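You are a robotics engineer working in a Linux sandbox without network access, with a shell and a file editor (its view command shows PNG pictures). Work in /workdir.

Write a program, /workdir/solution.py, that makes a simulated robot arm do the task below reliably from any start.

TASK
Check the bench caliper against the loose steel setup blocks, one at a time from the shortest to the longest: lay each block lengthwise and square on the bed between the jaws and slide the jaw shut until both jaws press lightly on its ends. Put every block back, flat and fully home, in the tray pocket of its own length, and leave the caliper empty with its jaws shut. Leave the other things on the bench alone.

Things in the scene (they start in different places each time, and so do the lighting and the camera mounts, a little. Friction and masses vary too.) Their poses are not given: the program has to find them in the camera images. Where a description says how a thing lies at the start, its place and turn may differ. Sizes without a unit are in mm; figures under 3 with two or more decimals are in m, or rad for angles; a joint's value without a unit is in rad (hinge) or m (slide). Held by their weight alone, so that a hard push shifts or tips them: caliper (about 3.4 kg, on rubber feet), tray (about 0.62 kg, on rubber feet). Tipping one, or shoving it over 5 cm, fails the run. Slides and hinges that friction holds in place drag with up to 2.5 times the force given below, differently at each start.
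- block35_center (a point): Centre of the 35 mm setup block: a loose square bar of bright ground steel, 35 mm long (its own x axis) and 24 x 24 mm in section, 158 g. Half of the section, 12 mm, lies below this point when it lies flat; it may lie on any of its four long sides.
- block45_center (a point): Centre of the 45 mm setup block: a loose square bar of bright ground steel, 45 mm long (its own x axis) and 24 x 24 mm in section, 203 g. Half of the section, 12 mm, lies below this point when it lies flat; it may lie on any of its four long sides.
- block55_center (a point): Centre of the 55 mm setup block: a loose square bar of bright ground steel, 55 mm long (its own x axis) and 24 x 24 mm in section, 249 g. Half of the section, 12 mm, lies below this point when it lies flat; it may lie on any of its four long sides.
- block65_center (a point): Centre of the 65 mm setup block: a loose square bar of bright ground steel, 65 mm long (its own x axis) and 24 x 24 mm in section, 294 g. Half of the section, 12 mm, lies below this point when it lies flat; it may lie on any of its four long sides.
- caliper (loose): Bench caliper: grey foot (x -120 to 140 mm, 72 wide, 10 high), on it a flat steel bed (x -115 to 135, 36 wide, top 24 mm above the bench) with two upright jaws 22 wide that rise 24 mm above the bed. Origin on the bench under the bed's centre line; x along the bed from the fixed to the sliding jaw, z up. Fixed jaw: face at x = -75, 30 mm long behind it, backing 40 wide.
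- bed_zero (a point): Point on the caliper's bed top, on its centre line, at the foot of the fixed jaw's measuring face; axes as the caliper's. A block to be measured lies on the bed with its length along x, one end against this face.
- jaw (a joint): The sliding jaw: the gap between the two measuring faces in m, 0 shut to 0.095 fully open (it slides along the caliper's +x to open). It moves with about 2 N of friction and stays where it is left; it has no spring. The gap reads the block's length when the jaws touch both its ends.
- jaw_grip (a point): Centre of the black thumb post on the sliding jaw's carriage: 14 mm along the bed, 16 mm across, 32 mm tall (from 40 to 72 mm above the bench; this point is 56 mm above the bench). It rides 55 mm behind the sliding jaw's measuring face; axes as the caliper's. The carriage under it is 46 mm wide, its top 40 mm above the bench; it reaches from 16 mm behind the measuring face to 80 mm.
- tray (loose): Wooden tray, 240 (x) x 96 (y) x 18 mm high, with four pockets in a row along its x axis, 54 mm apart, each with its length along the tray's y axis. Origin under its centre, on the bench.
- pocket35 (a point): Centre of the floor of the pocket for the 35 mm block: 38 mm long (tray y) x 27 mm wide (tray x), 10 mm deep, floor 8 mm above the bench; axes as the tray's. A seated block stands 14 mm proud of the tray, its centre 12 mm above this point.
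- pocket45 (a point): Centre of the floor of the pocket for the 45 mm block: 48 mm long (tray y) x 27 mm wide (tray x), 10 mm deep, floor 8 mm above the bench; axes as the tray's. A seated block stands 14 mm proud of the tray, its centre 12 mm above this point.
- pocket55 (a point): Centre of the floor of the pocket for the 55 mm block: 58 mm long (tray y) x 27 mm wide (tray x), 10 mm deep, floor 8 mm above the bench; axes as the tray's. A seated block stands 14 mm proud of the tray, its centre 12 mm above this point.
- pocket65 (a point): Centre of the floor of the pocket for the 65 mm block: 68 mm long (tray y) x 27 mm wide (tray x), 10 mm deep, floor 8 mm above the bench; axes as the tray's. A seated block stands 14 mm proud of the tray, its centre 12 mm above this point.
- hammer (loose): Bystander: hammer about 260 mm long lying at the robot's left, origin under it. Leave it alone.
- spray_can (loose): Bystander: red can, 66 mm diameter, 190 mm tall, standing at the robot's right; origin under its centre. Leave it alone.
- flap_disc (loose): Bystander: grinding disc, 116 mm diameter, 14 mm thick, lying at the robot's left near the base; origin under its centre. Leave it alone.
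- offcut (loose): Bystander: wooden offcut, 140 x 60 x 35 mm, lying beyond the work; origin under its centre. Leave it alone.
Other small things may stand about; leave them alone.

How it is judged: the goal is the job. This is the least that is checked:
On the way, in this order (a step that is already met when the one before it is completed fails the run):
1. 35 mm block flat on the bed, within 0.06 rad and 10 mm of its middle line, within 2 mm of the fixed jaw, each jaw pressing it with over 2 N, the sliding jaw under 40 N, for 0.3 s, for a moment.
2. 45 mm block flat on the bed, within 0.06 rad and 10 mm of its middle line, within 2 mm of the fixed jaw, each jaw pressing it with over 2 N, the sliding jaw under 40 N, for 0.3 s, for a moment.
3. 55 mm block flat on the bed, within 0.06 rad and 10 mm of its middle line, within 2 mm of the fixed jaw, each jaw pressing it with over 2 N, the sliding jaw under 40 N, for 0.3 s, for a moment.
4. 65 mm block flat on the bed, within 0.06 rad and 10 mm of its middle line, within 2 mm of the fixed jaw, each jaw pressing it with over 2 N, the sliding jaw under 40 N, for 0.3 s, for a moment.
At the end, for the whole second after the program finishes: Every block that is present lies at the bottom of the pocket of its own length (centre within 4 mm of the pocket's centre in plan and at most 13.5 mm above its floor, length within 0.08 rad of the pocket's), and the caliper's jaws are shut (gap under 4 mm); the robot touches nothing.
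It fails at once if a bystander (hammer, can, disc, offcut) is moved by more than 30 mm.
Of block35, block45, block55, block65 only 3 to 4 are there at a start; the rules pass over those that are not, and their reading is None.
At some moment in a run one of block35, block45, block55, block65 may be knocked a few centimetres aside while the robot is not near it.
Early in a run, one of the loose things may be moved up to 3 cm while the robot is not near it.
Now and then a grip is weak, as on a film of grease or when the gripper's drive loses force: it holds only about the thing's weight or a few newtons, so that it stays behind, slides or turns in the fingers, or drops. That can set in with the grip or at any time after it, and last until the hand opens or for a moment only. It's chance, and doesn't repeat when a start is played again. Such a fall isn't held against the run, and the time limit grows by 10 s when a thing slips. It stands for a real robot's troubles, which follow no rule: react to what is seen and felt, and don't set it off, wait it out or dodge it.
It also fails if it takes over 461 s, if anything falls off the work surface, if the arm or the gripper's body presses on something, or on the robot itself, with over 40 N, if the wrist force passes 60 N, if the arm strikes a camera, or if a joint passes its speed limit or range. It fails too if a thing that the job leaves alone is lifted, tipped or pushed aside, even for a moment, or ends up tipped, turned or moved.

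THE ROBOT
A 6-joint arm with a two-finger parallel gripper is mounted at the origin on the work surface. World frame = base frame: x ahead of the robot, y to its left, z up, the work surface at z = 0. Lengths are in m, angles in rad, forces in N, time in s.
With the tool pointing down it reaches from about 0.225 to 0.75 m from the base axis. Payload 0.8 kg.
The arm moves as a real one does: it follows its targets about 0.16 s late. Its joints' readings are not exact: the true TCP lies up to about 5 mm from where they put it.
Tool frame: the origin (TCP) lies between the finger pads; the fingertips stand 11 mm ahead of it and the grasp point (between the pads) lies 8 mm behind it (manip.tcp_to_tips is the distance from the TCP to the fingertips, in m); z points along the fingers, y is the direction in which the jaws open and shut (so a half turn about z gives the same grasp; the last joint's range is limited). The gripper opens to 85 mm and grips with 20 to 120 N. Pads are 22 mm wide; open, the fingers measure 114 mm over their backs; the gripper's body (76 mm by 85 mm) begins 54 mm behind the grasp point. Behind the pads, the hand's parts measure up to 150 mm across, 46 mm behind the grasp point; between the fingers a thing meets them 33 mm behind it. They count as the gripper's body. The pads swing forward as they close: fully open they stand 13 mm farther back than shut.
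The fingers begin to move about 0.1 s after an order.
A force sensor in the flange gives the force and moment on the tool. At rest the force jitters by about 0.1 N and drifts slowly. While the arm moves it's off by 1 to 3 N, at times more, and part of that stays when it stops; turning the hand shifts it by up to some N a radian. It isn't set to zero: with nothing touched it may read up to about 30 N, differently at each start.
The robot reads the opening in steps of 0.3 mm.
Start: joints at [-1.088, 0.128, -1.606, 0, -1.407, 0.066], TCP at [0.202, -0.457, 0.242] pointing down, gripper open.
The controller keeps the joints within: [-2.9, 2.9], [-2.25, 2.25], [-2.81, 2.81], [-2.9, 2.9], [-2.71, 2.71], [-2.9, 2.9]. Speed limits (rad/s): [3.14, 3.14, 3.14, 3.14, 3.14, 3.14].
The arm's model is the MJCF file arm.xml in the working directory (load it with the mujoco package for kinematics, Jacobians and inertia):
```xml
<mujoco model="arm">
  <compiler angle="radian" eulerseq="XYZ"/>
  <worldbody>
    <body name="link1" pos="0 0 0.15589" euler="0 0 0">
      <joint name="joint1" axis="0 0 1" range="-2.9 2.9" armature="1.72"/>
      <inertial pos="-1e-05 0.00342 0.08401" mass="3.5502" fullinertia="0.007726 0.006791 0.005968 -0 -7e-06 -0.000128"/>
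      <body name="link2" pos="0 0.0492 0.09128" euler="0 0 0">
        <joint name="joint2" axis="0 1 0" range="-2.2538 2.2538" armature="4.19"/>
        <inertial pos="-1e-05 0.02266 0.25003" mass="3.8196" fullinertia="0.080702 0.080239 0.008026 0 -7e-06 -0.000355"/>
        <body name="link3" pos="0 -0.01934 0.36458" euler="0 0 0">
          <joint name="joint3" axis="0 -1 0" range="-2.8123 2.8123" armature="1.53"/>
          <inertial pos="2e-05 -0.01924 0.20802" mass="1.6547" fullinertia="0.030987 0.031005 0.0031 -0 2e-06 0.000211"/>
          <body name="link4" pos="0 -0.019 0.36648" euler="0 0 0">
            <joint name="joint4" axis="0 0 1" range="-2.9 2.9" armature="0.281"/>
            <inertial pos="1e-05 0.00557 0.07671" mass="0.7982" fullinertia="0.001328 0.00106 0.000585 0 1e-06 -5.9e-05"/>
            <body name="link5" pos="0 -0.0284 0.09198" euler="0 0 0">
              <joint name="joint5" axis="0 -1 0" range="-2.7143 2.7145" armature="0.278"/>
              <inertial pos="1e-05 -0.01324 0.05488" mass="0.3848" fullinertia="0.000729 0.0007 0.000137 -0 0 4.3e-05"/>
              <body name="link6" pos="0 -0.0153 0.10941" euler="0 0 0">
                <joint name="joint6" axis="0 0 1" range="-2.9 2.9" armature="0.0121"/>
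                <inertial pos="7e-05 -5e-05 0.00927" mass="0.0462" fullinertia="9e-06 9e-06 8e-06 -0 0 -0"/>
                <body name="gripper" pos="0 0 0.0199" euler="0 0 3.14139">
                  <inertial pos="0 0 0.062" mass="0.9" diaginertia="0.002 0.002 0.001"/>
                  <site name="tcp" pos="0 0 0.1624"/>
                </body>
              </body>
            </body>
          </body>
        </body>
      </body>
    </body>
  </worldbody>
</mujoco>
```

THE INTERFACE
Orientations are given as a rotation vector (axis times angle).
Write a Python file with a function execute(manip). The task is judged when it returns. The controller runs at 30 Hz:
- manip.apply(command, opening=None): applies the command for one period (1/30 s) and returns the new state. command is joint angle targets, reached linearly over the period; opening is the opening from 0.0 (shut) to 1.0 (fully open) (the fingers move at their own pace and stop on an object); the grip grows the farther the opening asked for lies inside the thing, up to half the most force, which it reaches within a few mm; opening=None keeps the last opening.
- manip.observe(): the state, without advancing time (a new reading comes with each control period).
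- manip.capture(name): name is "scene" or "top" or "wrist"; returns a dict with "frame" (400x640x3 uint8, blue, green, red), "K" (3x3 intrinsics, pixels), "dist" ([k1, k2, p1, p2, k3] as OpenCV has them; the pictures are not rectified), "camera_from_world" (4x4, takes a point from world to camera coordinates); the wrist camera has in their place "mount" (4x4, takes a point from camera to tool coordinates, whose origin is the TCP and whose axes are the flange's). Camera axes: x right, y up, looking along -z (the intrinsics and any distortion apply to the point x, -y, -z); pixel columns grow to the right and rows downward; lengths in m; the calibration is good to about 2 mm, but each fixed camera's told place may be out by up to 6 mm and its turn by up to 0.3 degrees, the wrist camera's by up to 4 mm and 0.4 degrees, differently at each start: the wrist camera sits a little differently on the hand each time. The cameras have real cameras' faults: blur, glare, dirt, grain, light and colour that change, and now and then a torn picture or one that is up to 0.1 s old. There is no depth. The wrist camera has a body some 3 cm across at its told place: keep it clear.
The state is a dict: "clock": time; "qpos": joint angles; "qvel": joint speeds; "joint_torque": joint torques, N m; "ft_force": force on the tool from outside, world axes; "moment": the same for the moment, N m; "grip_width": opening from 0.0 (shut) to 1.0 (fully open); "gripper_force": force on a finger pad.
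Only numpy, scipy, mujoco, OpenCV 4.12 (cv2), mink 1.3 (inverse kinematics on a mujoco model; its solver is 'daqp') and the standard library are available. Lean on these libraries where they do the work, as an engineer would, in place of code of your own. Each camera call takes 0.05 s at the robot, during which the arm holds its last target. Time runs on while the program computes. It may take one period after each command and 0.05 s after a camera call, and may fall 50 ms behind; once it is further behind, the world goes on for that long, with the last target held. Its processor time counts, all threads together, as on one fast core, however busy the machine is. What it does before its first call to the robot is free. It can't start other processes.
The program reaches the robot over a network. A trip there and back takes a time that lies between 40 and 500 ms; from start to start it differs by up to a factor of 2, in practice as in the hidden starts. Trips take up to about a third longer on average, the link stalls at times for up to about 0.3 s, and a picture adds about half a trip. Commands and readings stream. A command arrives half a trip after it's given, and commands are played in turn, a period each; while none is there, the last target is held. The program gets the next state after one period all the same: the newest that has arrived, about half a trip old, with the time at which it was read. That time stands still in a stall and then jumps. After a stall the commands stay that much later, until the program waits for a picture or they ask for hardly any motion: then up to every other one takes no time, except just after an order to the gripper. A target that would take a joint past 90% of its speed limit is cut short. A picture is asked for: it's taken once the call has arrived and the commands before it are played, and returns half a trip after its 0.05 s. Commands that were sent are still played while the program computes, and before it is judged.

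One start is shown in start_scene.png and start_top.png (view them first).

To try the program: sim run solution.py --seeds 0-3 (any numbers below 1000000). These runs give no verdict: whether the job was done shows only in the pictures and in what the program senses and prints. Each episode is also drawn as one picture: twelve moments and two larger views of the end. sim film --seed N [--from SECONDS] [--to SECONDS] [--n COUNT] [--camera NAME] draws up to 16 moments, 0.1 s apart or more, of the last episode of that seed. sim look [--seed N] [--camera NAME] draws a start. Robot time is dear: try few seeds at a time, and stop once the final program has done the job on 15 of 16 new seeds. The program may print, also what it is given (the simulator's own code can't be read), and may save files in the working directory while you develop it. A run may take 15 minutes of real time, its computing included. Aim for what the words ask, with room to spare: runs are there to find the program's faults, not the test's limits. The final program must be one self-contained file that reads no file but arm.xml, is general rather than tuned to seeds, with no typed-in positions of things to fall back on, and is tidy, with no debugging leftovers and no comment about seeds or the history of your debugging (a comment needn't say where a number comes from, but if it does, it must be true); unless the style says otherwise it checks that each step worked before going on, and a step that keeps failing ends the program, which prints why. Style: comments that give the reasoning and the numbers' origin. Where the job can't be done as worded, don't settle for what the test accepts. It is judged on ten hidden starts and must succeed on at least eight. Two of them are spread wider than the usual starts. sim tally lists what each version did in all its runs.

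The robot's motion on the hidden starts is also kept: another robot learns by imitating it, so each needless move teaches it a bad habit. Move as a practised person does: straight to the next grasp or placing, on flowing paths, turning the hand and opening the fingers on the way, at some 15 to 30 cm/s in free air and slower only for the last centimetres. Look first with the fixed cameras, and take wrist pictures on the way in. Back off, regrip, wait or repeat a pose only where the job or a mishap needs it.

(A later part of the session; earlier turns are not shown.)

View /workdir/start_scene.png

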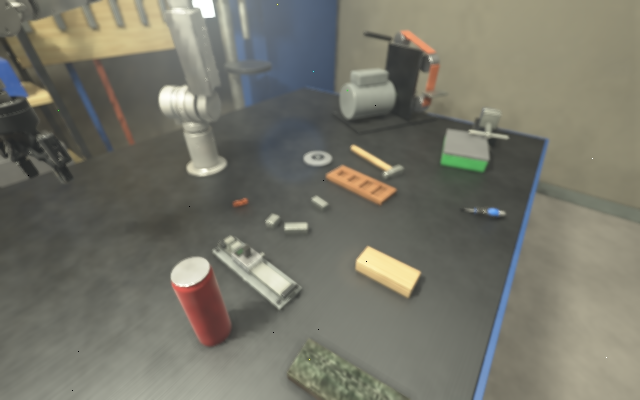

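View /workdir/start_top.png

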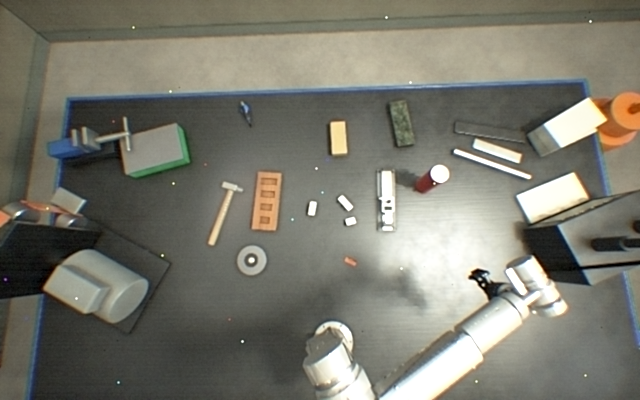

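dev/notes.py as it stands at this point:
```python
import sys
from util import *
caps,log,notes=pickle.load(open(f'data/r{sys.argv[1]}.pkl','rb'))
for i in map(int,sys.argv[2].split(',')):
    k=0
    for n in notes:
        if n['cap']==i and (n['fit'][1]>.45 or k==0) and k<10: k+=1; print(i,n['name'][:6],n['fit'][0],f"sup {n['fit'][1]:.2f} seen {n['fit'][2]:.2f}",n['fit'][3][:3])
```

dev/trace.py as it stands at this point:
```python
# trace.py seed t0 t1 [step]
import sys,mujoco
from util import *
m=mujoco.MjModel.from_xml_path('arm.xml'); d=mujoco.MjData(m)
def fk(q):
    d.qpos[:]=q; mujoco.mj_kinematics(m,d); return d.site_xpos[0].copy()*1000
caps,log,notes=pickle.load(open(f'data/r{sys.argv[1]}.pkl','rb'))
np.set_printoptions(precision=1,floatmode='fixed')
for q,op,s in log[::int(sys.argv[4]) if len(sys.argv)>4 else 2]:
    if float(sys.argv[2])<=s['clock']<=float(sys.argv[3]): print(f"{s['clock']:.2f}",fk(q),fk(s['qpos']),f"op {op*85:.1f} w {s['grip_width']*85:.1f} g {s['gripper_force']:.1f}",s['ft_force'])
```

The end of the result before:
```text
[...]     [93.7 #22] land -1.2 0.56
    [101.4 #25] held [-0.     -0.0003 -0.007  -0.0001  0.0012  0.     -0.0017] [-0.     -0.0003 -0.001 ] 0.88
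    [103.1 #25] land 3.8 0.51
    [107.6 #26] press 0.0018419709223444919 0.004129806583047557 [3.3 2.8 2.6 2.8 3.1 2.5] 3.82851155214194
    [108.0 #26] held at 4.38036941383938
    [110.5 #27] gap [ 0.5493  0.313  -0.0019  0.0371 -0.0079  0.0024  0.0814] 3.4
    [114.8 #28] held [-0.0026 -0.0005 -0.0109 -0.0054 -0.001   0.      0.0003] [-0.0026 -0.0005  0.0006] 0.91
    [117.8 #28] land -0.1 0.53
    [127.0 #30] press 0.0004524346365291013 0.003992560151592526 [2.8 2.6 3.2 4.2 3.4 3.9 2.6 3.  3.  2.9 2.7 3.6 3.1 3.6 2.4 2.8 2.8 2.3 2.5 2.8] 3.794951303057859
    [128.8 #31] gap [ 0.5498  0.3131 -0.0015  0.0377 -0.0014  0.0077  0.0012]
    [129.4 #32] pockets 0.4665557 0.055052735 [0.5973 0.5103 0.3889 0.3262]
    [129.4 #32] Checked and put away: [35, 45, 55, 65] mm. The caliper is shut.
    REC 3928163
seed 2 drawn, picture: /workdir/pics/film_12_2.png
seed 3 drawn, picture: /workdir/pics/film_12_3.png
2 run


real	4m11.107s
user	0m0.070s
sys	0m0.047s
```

View /workdir/pics/film_12_3.png

```bash
cd /workdir; python dev/notes.py 2 3,4,5,7,8,9,10,11,12,15,21 | awk '!s[$1 $2]++'; python dev/notes.py 3 5,6,7,10,11,12,13,28 | awk '!s[$1 $2]++'; python dev/trace.py 2 37.3 39.3 2;python dev/trace.py 2 26.5 29.8 3
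```

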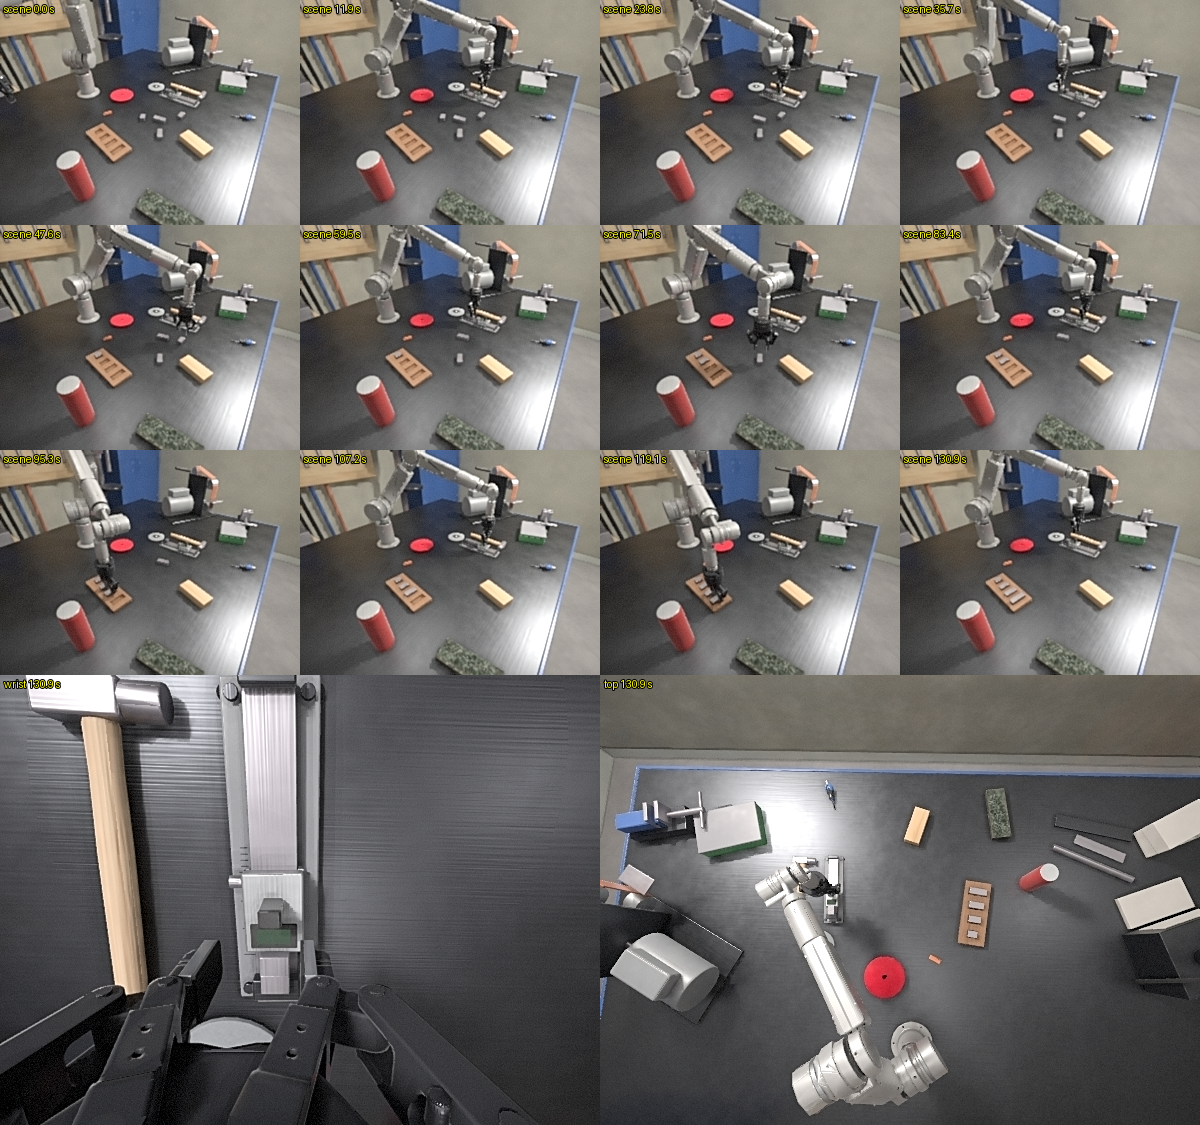

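```text
3 block_ [ 0.4989 -0.0361  0.0139  0.5916 -0.     -0.      0.0354 -0.0012] sup 0.98 seen 1.00 [0.0004 0.0002 0.001 ]
4 held_m [-0.0001 -0.0002 -0.0068 -0.0003 -0.0035  0.     -0.0013] sup 0.90 seen 0.75 [0.0005 0.0002 0.0008]
4 calipe [ 0.6602 -0.1468 -0.0016  0.1329 -0.0082 -0.0057  0.0626] sup 0.87 seen 0.53 [0.0002 0.0001 0.0003]
5 block_ [ 0.6067 -0.1548  0.0341  0.116  -0.     -0.      0.0342  0.0002] sup 0.73 seen 1.00 [0.0006 0.0001 0.001 ]
7 held_m [-0.002  -0.0001 -0.0104 -0.0002  0.0005  0.     -0.0001] sup 0.91 seen 0.75 [0.0005 0.0002 0.0008]
7 tray_m [ 0.4959  0.2662  0.0028  0.1085 -0.0127 -0.0053] sup 0.73 seen 0.77 [0.0001 0.0001 0.0002]
8 block_ [ 0.4142  0.2574  0.0193  1.671   0.     -0.      0.0358 -0.0008] sup 0.98 seen 1.00 [0.0001 0.0006 0.001 ]
9 offcut [ 0.8082 -0.0238  0.0028 -0.1134] sup 0.84 seen 0.75 [0.0002 0.0001 0.0002]
9 block_ [ 0.6789  0.0135  0.0139  1.3317  0.     -0.      0.0453 -0.0011] sup 0.98 seen 1.00 [0.0002 0.0004 0.001 ]
10 held_m [-0.0005 -0.0003 -0.0069 -0.0018 -0.0041  0.     -0.0014] sup 0.83 seen 0.78 [0.0005 0.0002 0.0008]
10 calipe [ 0.6589 -0.1469 -0.0016  0.1315 -0.0083 -0.0058  0.058 ] sup 0.89 seen 0.52 [0.0002 0.0001 0.0003]
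11 block_ [ 0.5011 -0.0383  0.0124  0.1245 -0.      0.      0.0445 -0.0003] sup 0.99 seen 1.00 [0.0004 0.0001 0.001 ]
12 held_m [-0.0002 -0.     -0.0064 -0.001   0.0004 -0.     -0.0012] sup 0.91 seen 0.67 [0.0005 0.0002 0.0008]
12 calipe [ 0.6595 -0.1466 -0.0018  0.1347 -0.0082 -0.0075  0.058 ] sup 0.88 seen 0.51 [0.0002 0.0001 0.0003]
15 held_m [-0.0016  0.0001 -0.0105 -0.0003  0.0031  0.     -0.0004] sup 0.82 seen 0.78 [0.0005 0.0002 0.0008]
15 tray_m [ 0.496   0.2659  0.0018  0.111  -0.0139 -0.0024] sup 0.79 seen 0.65 [0.0001 0.0001 0.0001]
21 held_m [-0.0004  0.0003 -0.011  -0.0026  0.007  -0.     -0.0008] sup 0.95 seen 0.67 [0.0004 0.0002 0.0008]
21 tray_m [ 0.496   0.265  -0.0011  0.1108 -0.0001 -0.0014] sup 0.81 seen 0.48 [0.0001 0.0001 0.0005]
5 block_ [ 0.5026  0.0036  0.0131 -1.0351  0.      0.      0.0344 -0.0004] sup 0.99 seen 1.00 [0.0002 0.0004 0.001 ]
6 held_m [-0.0001 -0.0003 -0.0067 -0.0012 -0.0002 -0.     -0.001 ] sup 0.91 seen 0.75 [0.0005 0.0002 0.0008]
6 calipe [ 0.5516  0.3143 -0.0023  0.0392 -0.0073  0.0061  0.048 ] sup 0.91 seen 0.52 [0.0002 0.0001 0.0003]
7 block_ [ 0.4978  0.3135  0.0332  0.0352  0.      0.      0.036  -0.0008] sup 0.92 seen 1.00 [0.0005 0.0002 0.001 ]
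10 held_m [ 0.0001 -0.0002 -0.0112 -0.0005  0.0044  0.      0.0008] sup 0.93 seen 0.75 [0.0005 0.0002 0.0008]
10 tray_m [ 0.4798 -0.2312  0.002  -0.1308 -0.0093 -0.0068] sup 0.76 seen 0.76 [0.0001 0.0001 0.0002]
11 block_ [ 0.3986 -0.2197  0.0187  1.4352  0.      0.      0.0357 -0.0004] sup 0.98 seen 1.00 [0.0002 0.0005 0.001 ]
12 block_ [ 0.6649  0.1492  0.0131 -1.5197  0.      0.      0.0452 -0.001 ] sup 0.99 seen 1.00 [0.0001 0.0004 0.001 ]
13 held_m [ 0.0004 -0.0002 -0.0067 -0.0011  0.0057  0.     -0.0012] sup 0.94 seen 0.67 [0.0005 0.0002 0.0008]
13 calipe [ 0.5521  0.3131 -0.0017  0.0353 -0.0063  0.005   0.058 ] sup 0.91 seen 0.51 [0.0002 0.0001 0.0003]
28 held_m [-0.0026 -0.0005 -0.0109 -0.0054 -0.001   0.      0.0003] sup 0.91 seen 0.67 [0.0004 0.0001 0.0007]
28 tray_m [ 0.4797 -0.2323 -0.0006 -0.1293  0.0038 -0.0065] sup 0.92 seen 0.37 [0.0001 0.0001 0.0006]
37.33 [ 611.9 -152.5  105.9] [ 611.1 -151.7  106.7] op 20.0 w 22.2 g 61.5 [ -0.4  -2.3 -18.9]
37.42 [ 612.0 -152.5  103.1] [ 611.1 -151.8  106.6] op 20.0 w 22.2 g 61.5 [ -0.6  -2.2 -19.2]
37.48 [ 612.0 -152.5   97.1] [ 611.1 -151.8  106.6] op 20.0 w 22.2 g 61.5 [ -0.4  -2.3 -18.8]
37.54 [ 612.0 -152.5   88.3] [ 611.1 -151.8  106.6] op 20.0 w 22.2 g 61.5 [ -0.6  -2.2 -18.8]
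37.59 [ 612.0 -152.5   78.4] [ 611.1 -151.8  106.6] op 20.0 w 22.2 g 61.5 [ -0.4  -2.4 -18.9]
37.59 [ 612.0 -152.5   68.4] [ 611.1 -151.8  106.6] op 20.0 w 22.2 g 61.5 [ -0.4  -2.4 -18.9]
37.59 [ 612.0 -152.5   58.6] [ 611.1 -151.8  106.6] op 20.0 w 22.2 g 61.5 [ -0.4  -2.4 -18.9]
37.82 [ 612.0 -152.5   50.8] [ 611.1 -152.1  106.4] op 20.0 w 23.2 g 23.0 [ -0.3  -2.4 -18.3]
37.88 [ 612.0 -152.5   45.9] [ 611.5 -152.3  105.3] op 20.0 w 23.5 g 15.6 [ -0.6  -2.8 -17.7]
37.95 [ 612.0 -152.5   44.0] [ 612.2 -152.5  103.6] op 20.0 w 21.9 g 60.6 [ -1.2  -2.9 -18.1]
38.02 [ 612.0 -152.5   43.4] [ 612.3 -152.6  102.2] op 20.0 w 21.9 g 60.6 [ -0.5  -2.9 -18.5]
38.05 [ 612.0 -152.5   43.0] [ 612.3 -152.6  101.5] op 20.0 w 21.9 g 60.6 [ -0.7  -2.8 -18.5]
38.15 [ 612.0 -152.5   42.6] [ 612.8 -152.7   96.7] op 20.0 w 21.9 g 60.6 [ -0.3  -2.4 -17.9]
38.20 [ 612.0 -152.5   42.2] [ 612.9 -152.7   91.6] op 20.0 w 21.9 g 60.6 [ -1.0  -2.1 -18.7]
38.28 [ 612.0 -152.5   41.8] [ 612.4 -152.6   80.5] op 20.0 w 21.9 g 60.6 [ -2.2  -4.2 -19.4]
38.34 [ 612.0 -152.5   41.4] [ 612.1 -152.5   71.9] op 20.0 w 21.9 g 60.6 [ -0.7  -3.1 -17.9]
38.41 [ 612.0 -152.5   41.0] [ 611.8 -152.5   62.4] op 20.0 w 21.9 g 60.6 [ -0.9  -3.5 -19.2]
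38.48 [ 612.0 -152.5   40.6] [ 611.5 -152.4   54.5] op 20.0 w 21.9 g 60.6 [ -0.6  -2.6 -20.5]
38.54 [ 612.0 -152.5   40.2] [ 611.9 -152.5   50.1] op 20.0 w 21.9 g 64.4 [-6.0  0.7 11.8]
38.59 [ 612.0 -152.5   41.3] [ 612.7 -152.9   50.3] op 20.0 w 21.9 g 62.8 [-3.2 -1.7  0.8]
38.63 [ 612.0 -152.5   45.6] [ 613.4 -153.2   50.2] op 20.0 w 21.9 g 63.5 [-4.2 -1.3  6.4]
38.73 [ 612.0 -152.5   48.9] [ 614.3 -153.5   50.1] op 20.0 w 21.9 g 64.0 [-5.8 -1.5 10.0]
38.80 [ 612.0 -152.5   49.1] [ 614.7 -153.6   50.1] op 20.0 w 21.9 g 64.2 [-6.0 -0.7 11.7]
38.85 [ 612.0 -152.5   49.6] [ 614.9 -153.7   50.1] op 20.0 w 21.9 g 64.4 [-6.3 -1.2 13.0]
38.95 [ 612.0 -152.5   52.7] [ 615.3 -153.8   50.1] op 20.0 w 21.9 g 64.6 [-6.4 -1.3 15.3]
39.01 [ 612.0 -152.5   59.9] [ 615.5 -153.9   50.1] op 20.0 w 21.9 g 64.8 [-6.7 -0.7 16.8]
39.08 [ 612.0 -152.5   70.8] [ 615.7 -154.0   50.1] op 20.0 w 21.9 g 64.9 [-7.4 -1.1 17.9]
39.15 [ 612.0 -152.5   83.5] [ 615.9 -154.0   50.1] op 20.0 w 21.9 g 65.0 [-7.1 -0.6 18.8]
39.21 [ 611.4 -151.9   95.1] [ 616.0 -154.1   50.1] op 20.0 w 21.9 g 64.9 [-7.5 -1.1 17.8]
39.27 [ 609.1 -149.5  103.4] [ 616.0 -154.1   50.2] op 20.0 w 21.9 g 64.1 [-5.1 -2.0  9.6]
26.56 [414.6 259.5  38.3] [414.8 259.6  41.9] op 20.0 w 22.2 g 60.5 [ -3.0  -3.6 -18.8]
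26.66 [414.6 259.5  37.7] [414.7 259.5  41.2] op 20.0 w 22.2 g 60.5 [ -3.0  -3.5 -18.6]
26.74 [414.6 259.5  37.1] [414.7 259.5  40.6] op 20.0 w 22.2 g 60.5 [ -2.9  -4.0 -18.4]
26.85 [414.6 259.5  36.5] [414.6 259.5  39.9] op 20.0 w 22.2 g 60.5 [ -2.7  -3.8 -18.0]
26.95 [414.6 259.5  35.9] [414.6 259.5  39.3] op 20.0 w 22.2 g 60.5 [ -3.1  -3.5 -18.2]
27.02 [414.6 259.5  35.3] [414.6 259.5  38.8] op 20.0 w 22.2 g 60.5 [ -3.1  -3.5 -18.7]
27.16 [414.6 259.5  34.7] [414.6 259.5  38.0] op 20.0 w 22.2 g 60.5 [ -2.6  -3.1 -18.4]
27.23 [414.6 259.5  34.1] [414.6 259.5  37.6] op 20.0 w 22.2 g 60.5 [ -2.2  -3.4 -18.8]
27.36 [414.6 259.5  33.5] [414.6 259.5  36.8] op 20.0 w 22.2 g 60.5 [ -2.9  -2.7 -18.8]
27.42 [414.6 259.5  32.9] [414.6 259.5  36.4] op 20.0 w 22.2 g 60.5 [ -3.4  -3.1 -18.5]
27.54 [414.6 259.5  32.3] [414.6 259.5  35.6] op 20.0 w 22.2 g 60.5 [ -2.8  -3.3 -18.2]
27.63 [414.6 259.5  31.7] [414.5 259.5  35.1] op 20.0 w 22.2 g 60.5 [ -2.9  -3.5 -18.6]
27.75 [414.6 259.5  31.1] [414.5 259.6  34.4] op 20.0 w 22.2 g 60.5 [ -2.6  -2.6 -18.2]
27.84 [414.6 259.5  30.6] [414.5 259.6  33.9] op 20.0 w 22.2 g 60.5 [ -3.0  -3.0 -18.6]
27.96 [414.6 259.5  30.6] [414.5 259.6  33.3] op 20.0 w 22.2 g 60.5 [ -2.5  -2.8 -18.6]
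28.06 [414.6 259.5  30.6] [414.5 259.6  32.7] op 20.0 w 22.2 g 60.5 [ -2.6  -3.0 -18.6]
28.16 [414.6 259.5  30.6] [414.5 259.6  32.1] op 20.0 w 22.2 g 60.5 [ -2.6  -3.1 -18.8]
28.26 [414.6 259.5  30.6] [414.5 259.6  31.5] op 20.0 w 22.2 g 60.5 [ -2.5  -3.0 -18.2]
28.36 [414.6 259.5  30.6] [414.5 259.5  30.9] op 20.0 w 22.2 g 60.5 [ -2.7  -2.9 -18.3]
28.46 [414.6 259.5  30.6] [414.5 259.5  30.7] op 20.0 w 22.2 g 60.5 [ -2.3  -3.0 -18.3]
28.54 [414.6 259.5  30.6] [414.5 259.6  30.7] op 20.0 w 22.2 g 60.5 [ -2.2  -3.0 -18.3]
28.66 [414.6 259.5  30.6] [414.5 259.6  30.7] op 20.0 w 22.2 g 60.5 [ -2.2  -3.3 -18.3]
28.75 [414.6 259.5  29.7] [414.5 259.6  30.7] op 20.0 w 22.2 g 60.5 [ -2.3  -2.9 -18.3]
28.83 [414.6 259.5  29.1] [414.6 259.6  30.7] op 20.0 w 22.2 g 60.5 [ -2.3  -3.1 -18.2]
28.94 [414.6 259.5  29.1] [414.6 259.6  30.7] op 20.0 w 22.2 g 60.5 [ -2.6  -2.9 -18.3]
29.04 [414.6 259.5  29.1] [414.6 259.6  30.7] op 20.0 w 22.2 g 60.5 [ -2.5  -3.1 -18.1]
29.15 [414.6 259.5  29.1] [414.6 259.6  30.6] op 20.0 w 22.2 g 60.5 [ -2.3  -3.1 -17.9]
29.26 [414.6 259.5  29.1] [414.6 259.6  30.1] op 20.0 w 22.2 g 63.8 [ -4.2  -3.4 -11.5]
29.33 [414.6 259.5  29.1] [414.7 259.6  30.0] op 40.0 w 22.2 g 64.1 [ -4.5  -3.8 -11.0]
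29.43 [414.6 259.5  29.1] [414.7 259.6  30.0] op 40.0 w 22.2 g 64.7 [-5.2 -3.8 -9.6]
29.53 [414.6 259.5  29.1] [414.7 259.6  30.0] op 40.0 w 22.2 g 64.7 [-5.1 -4.0 -9.6]
```

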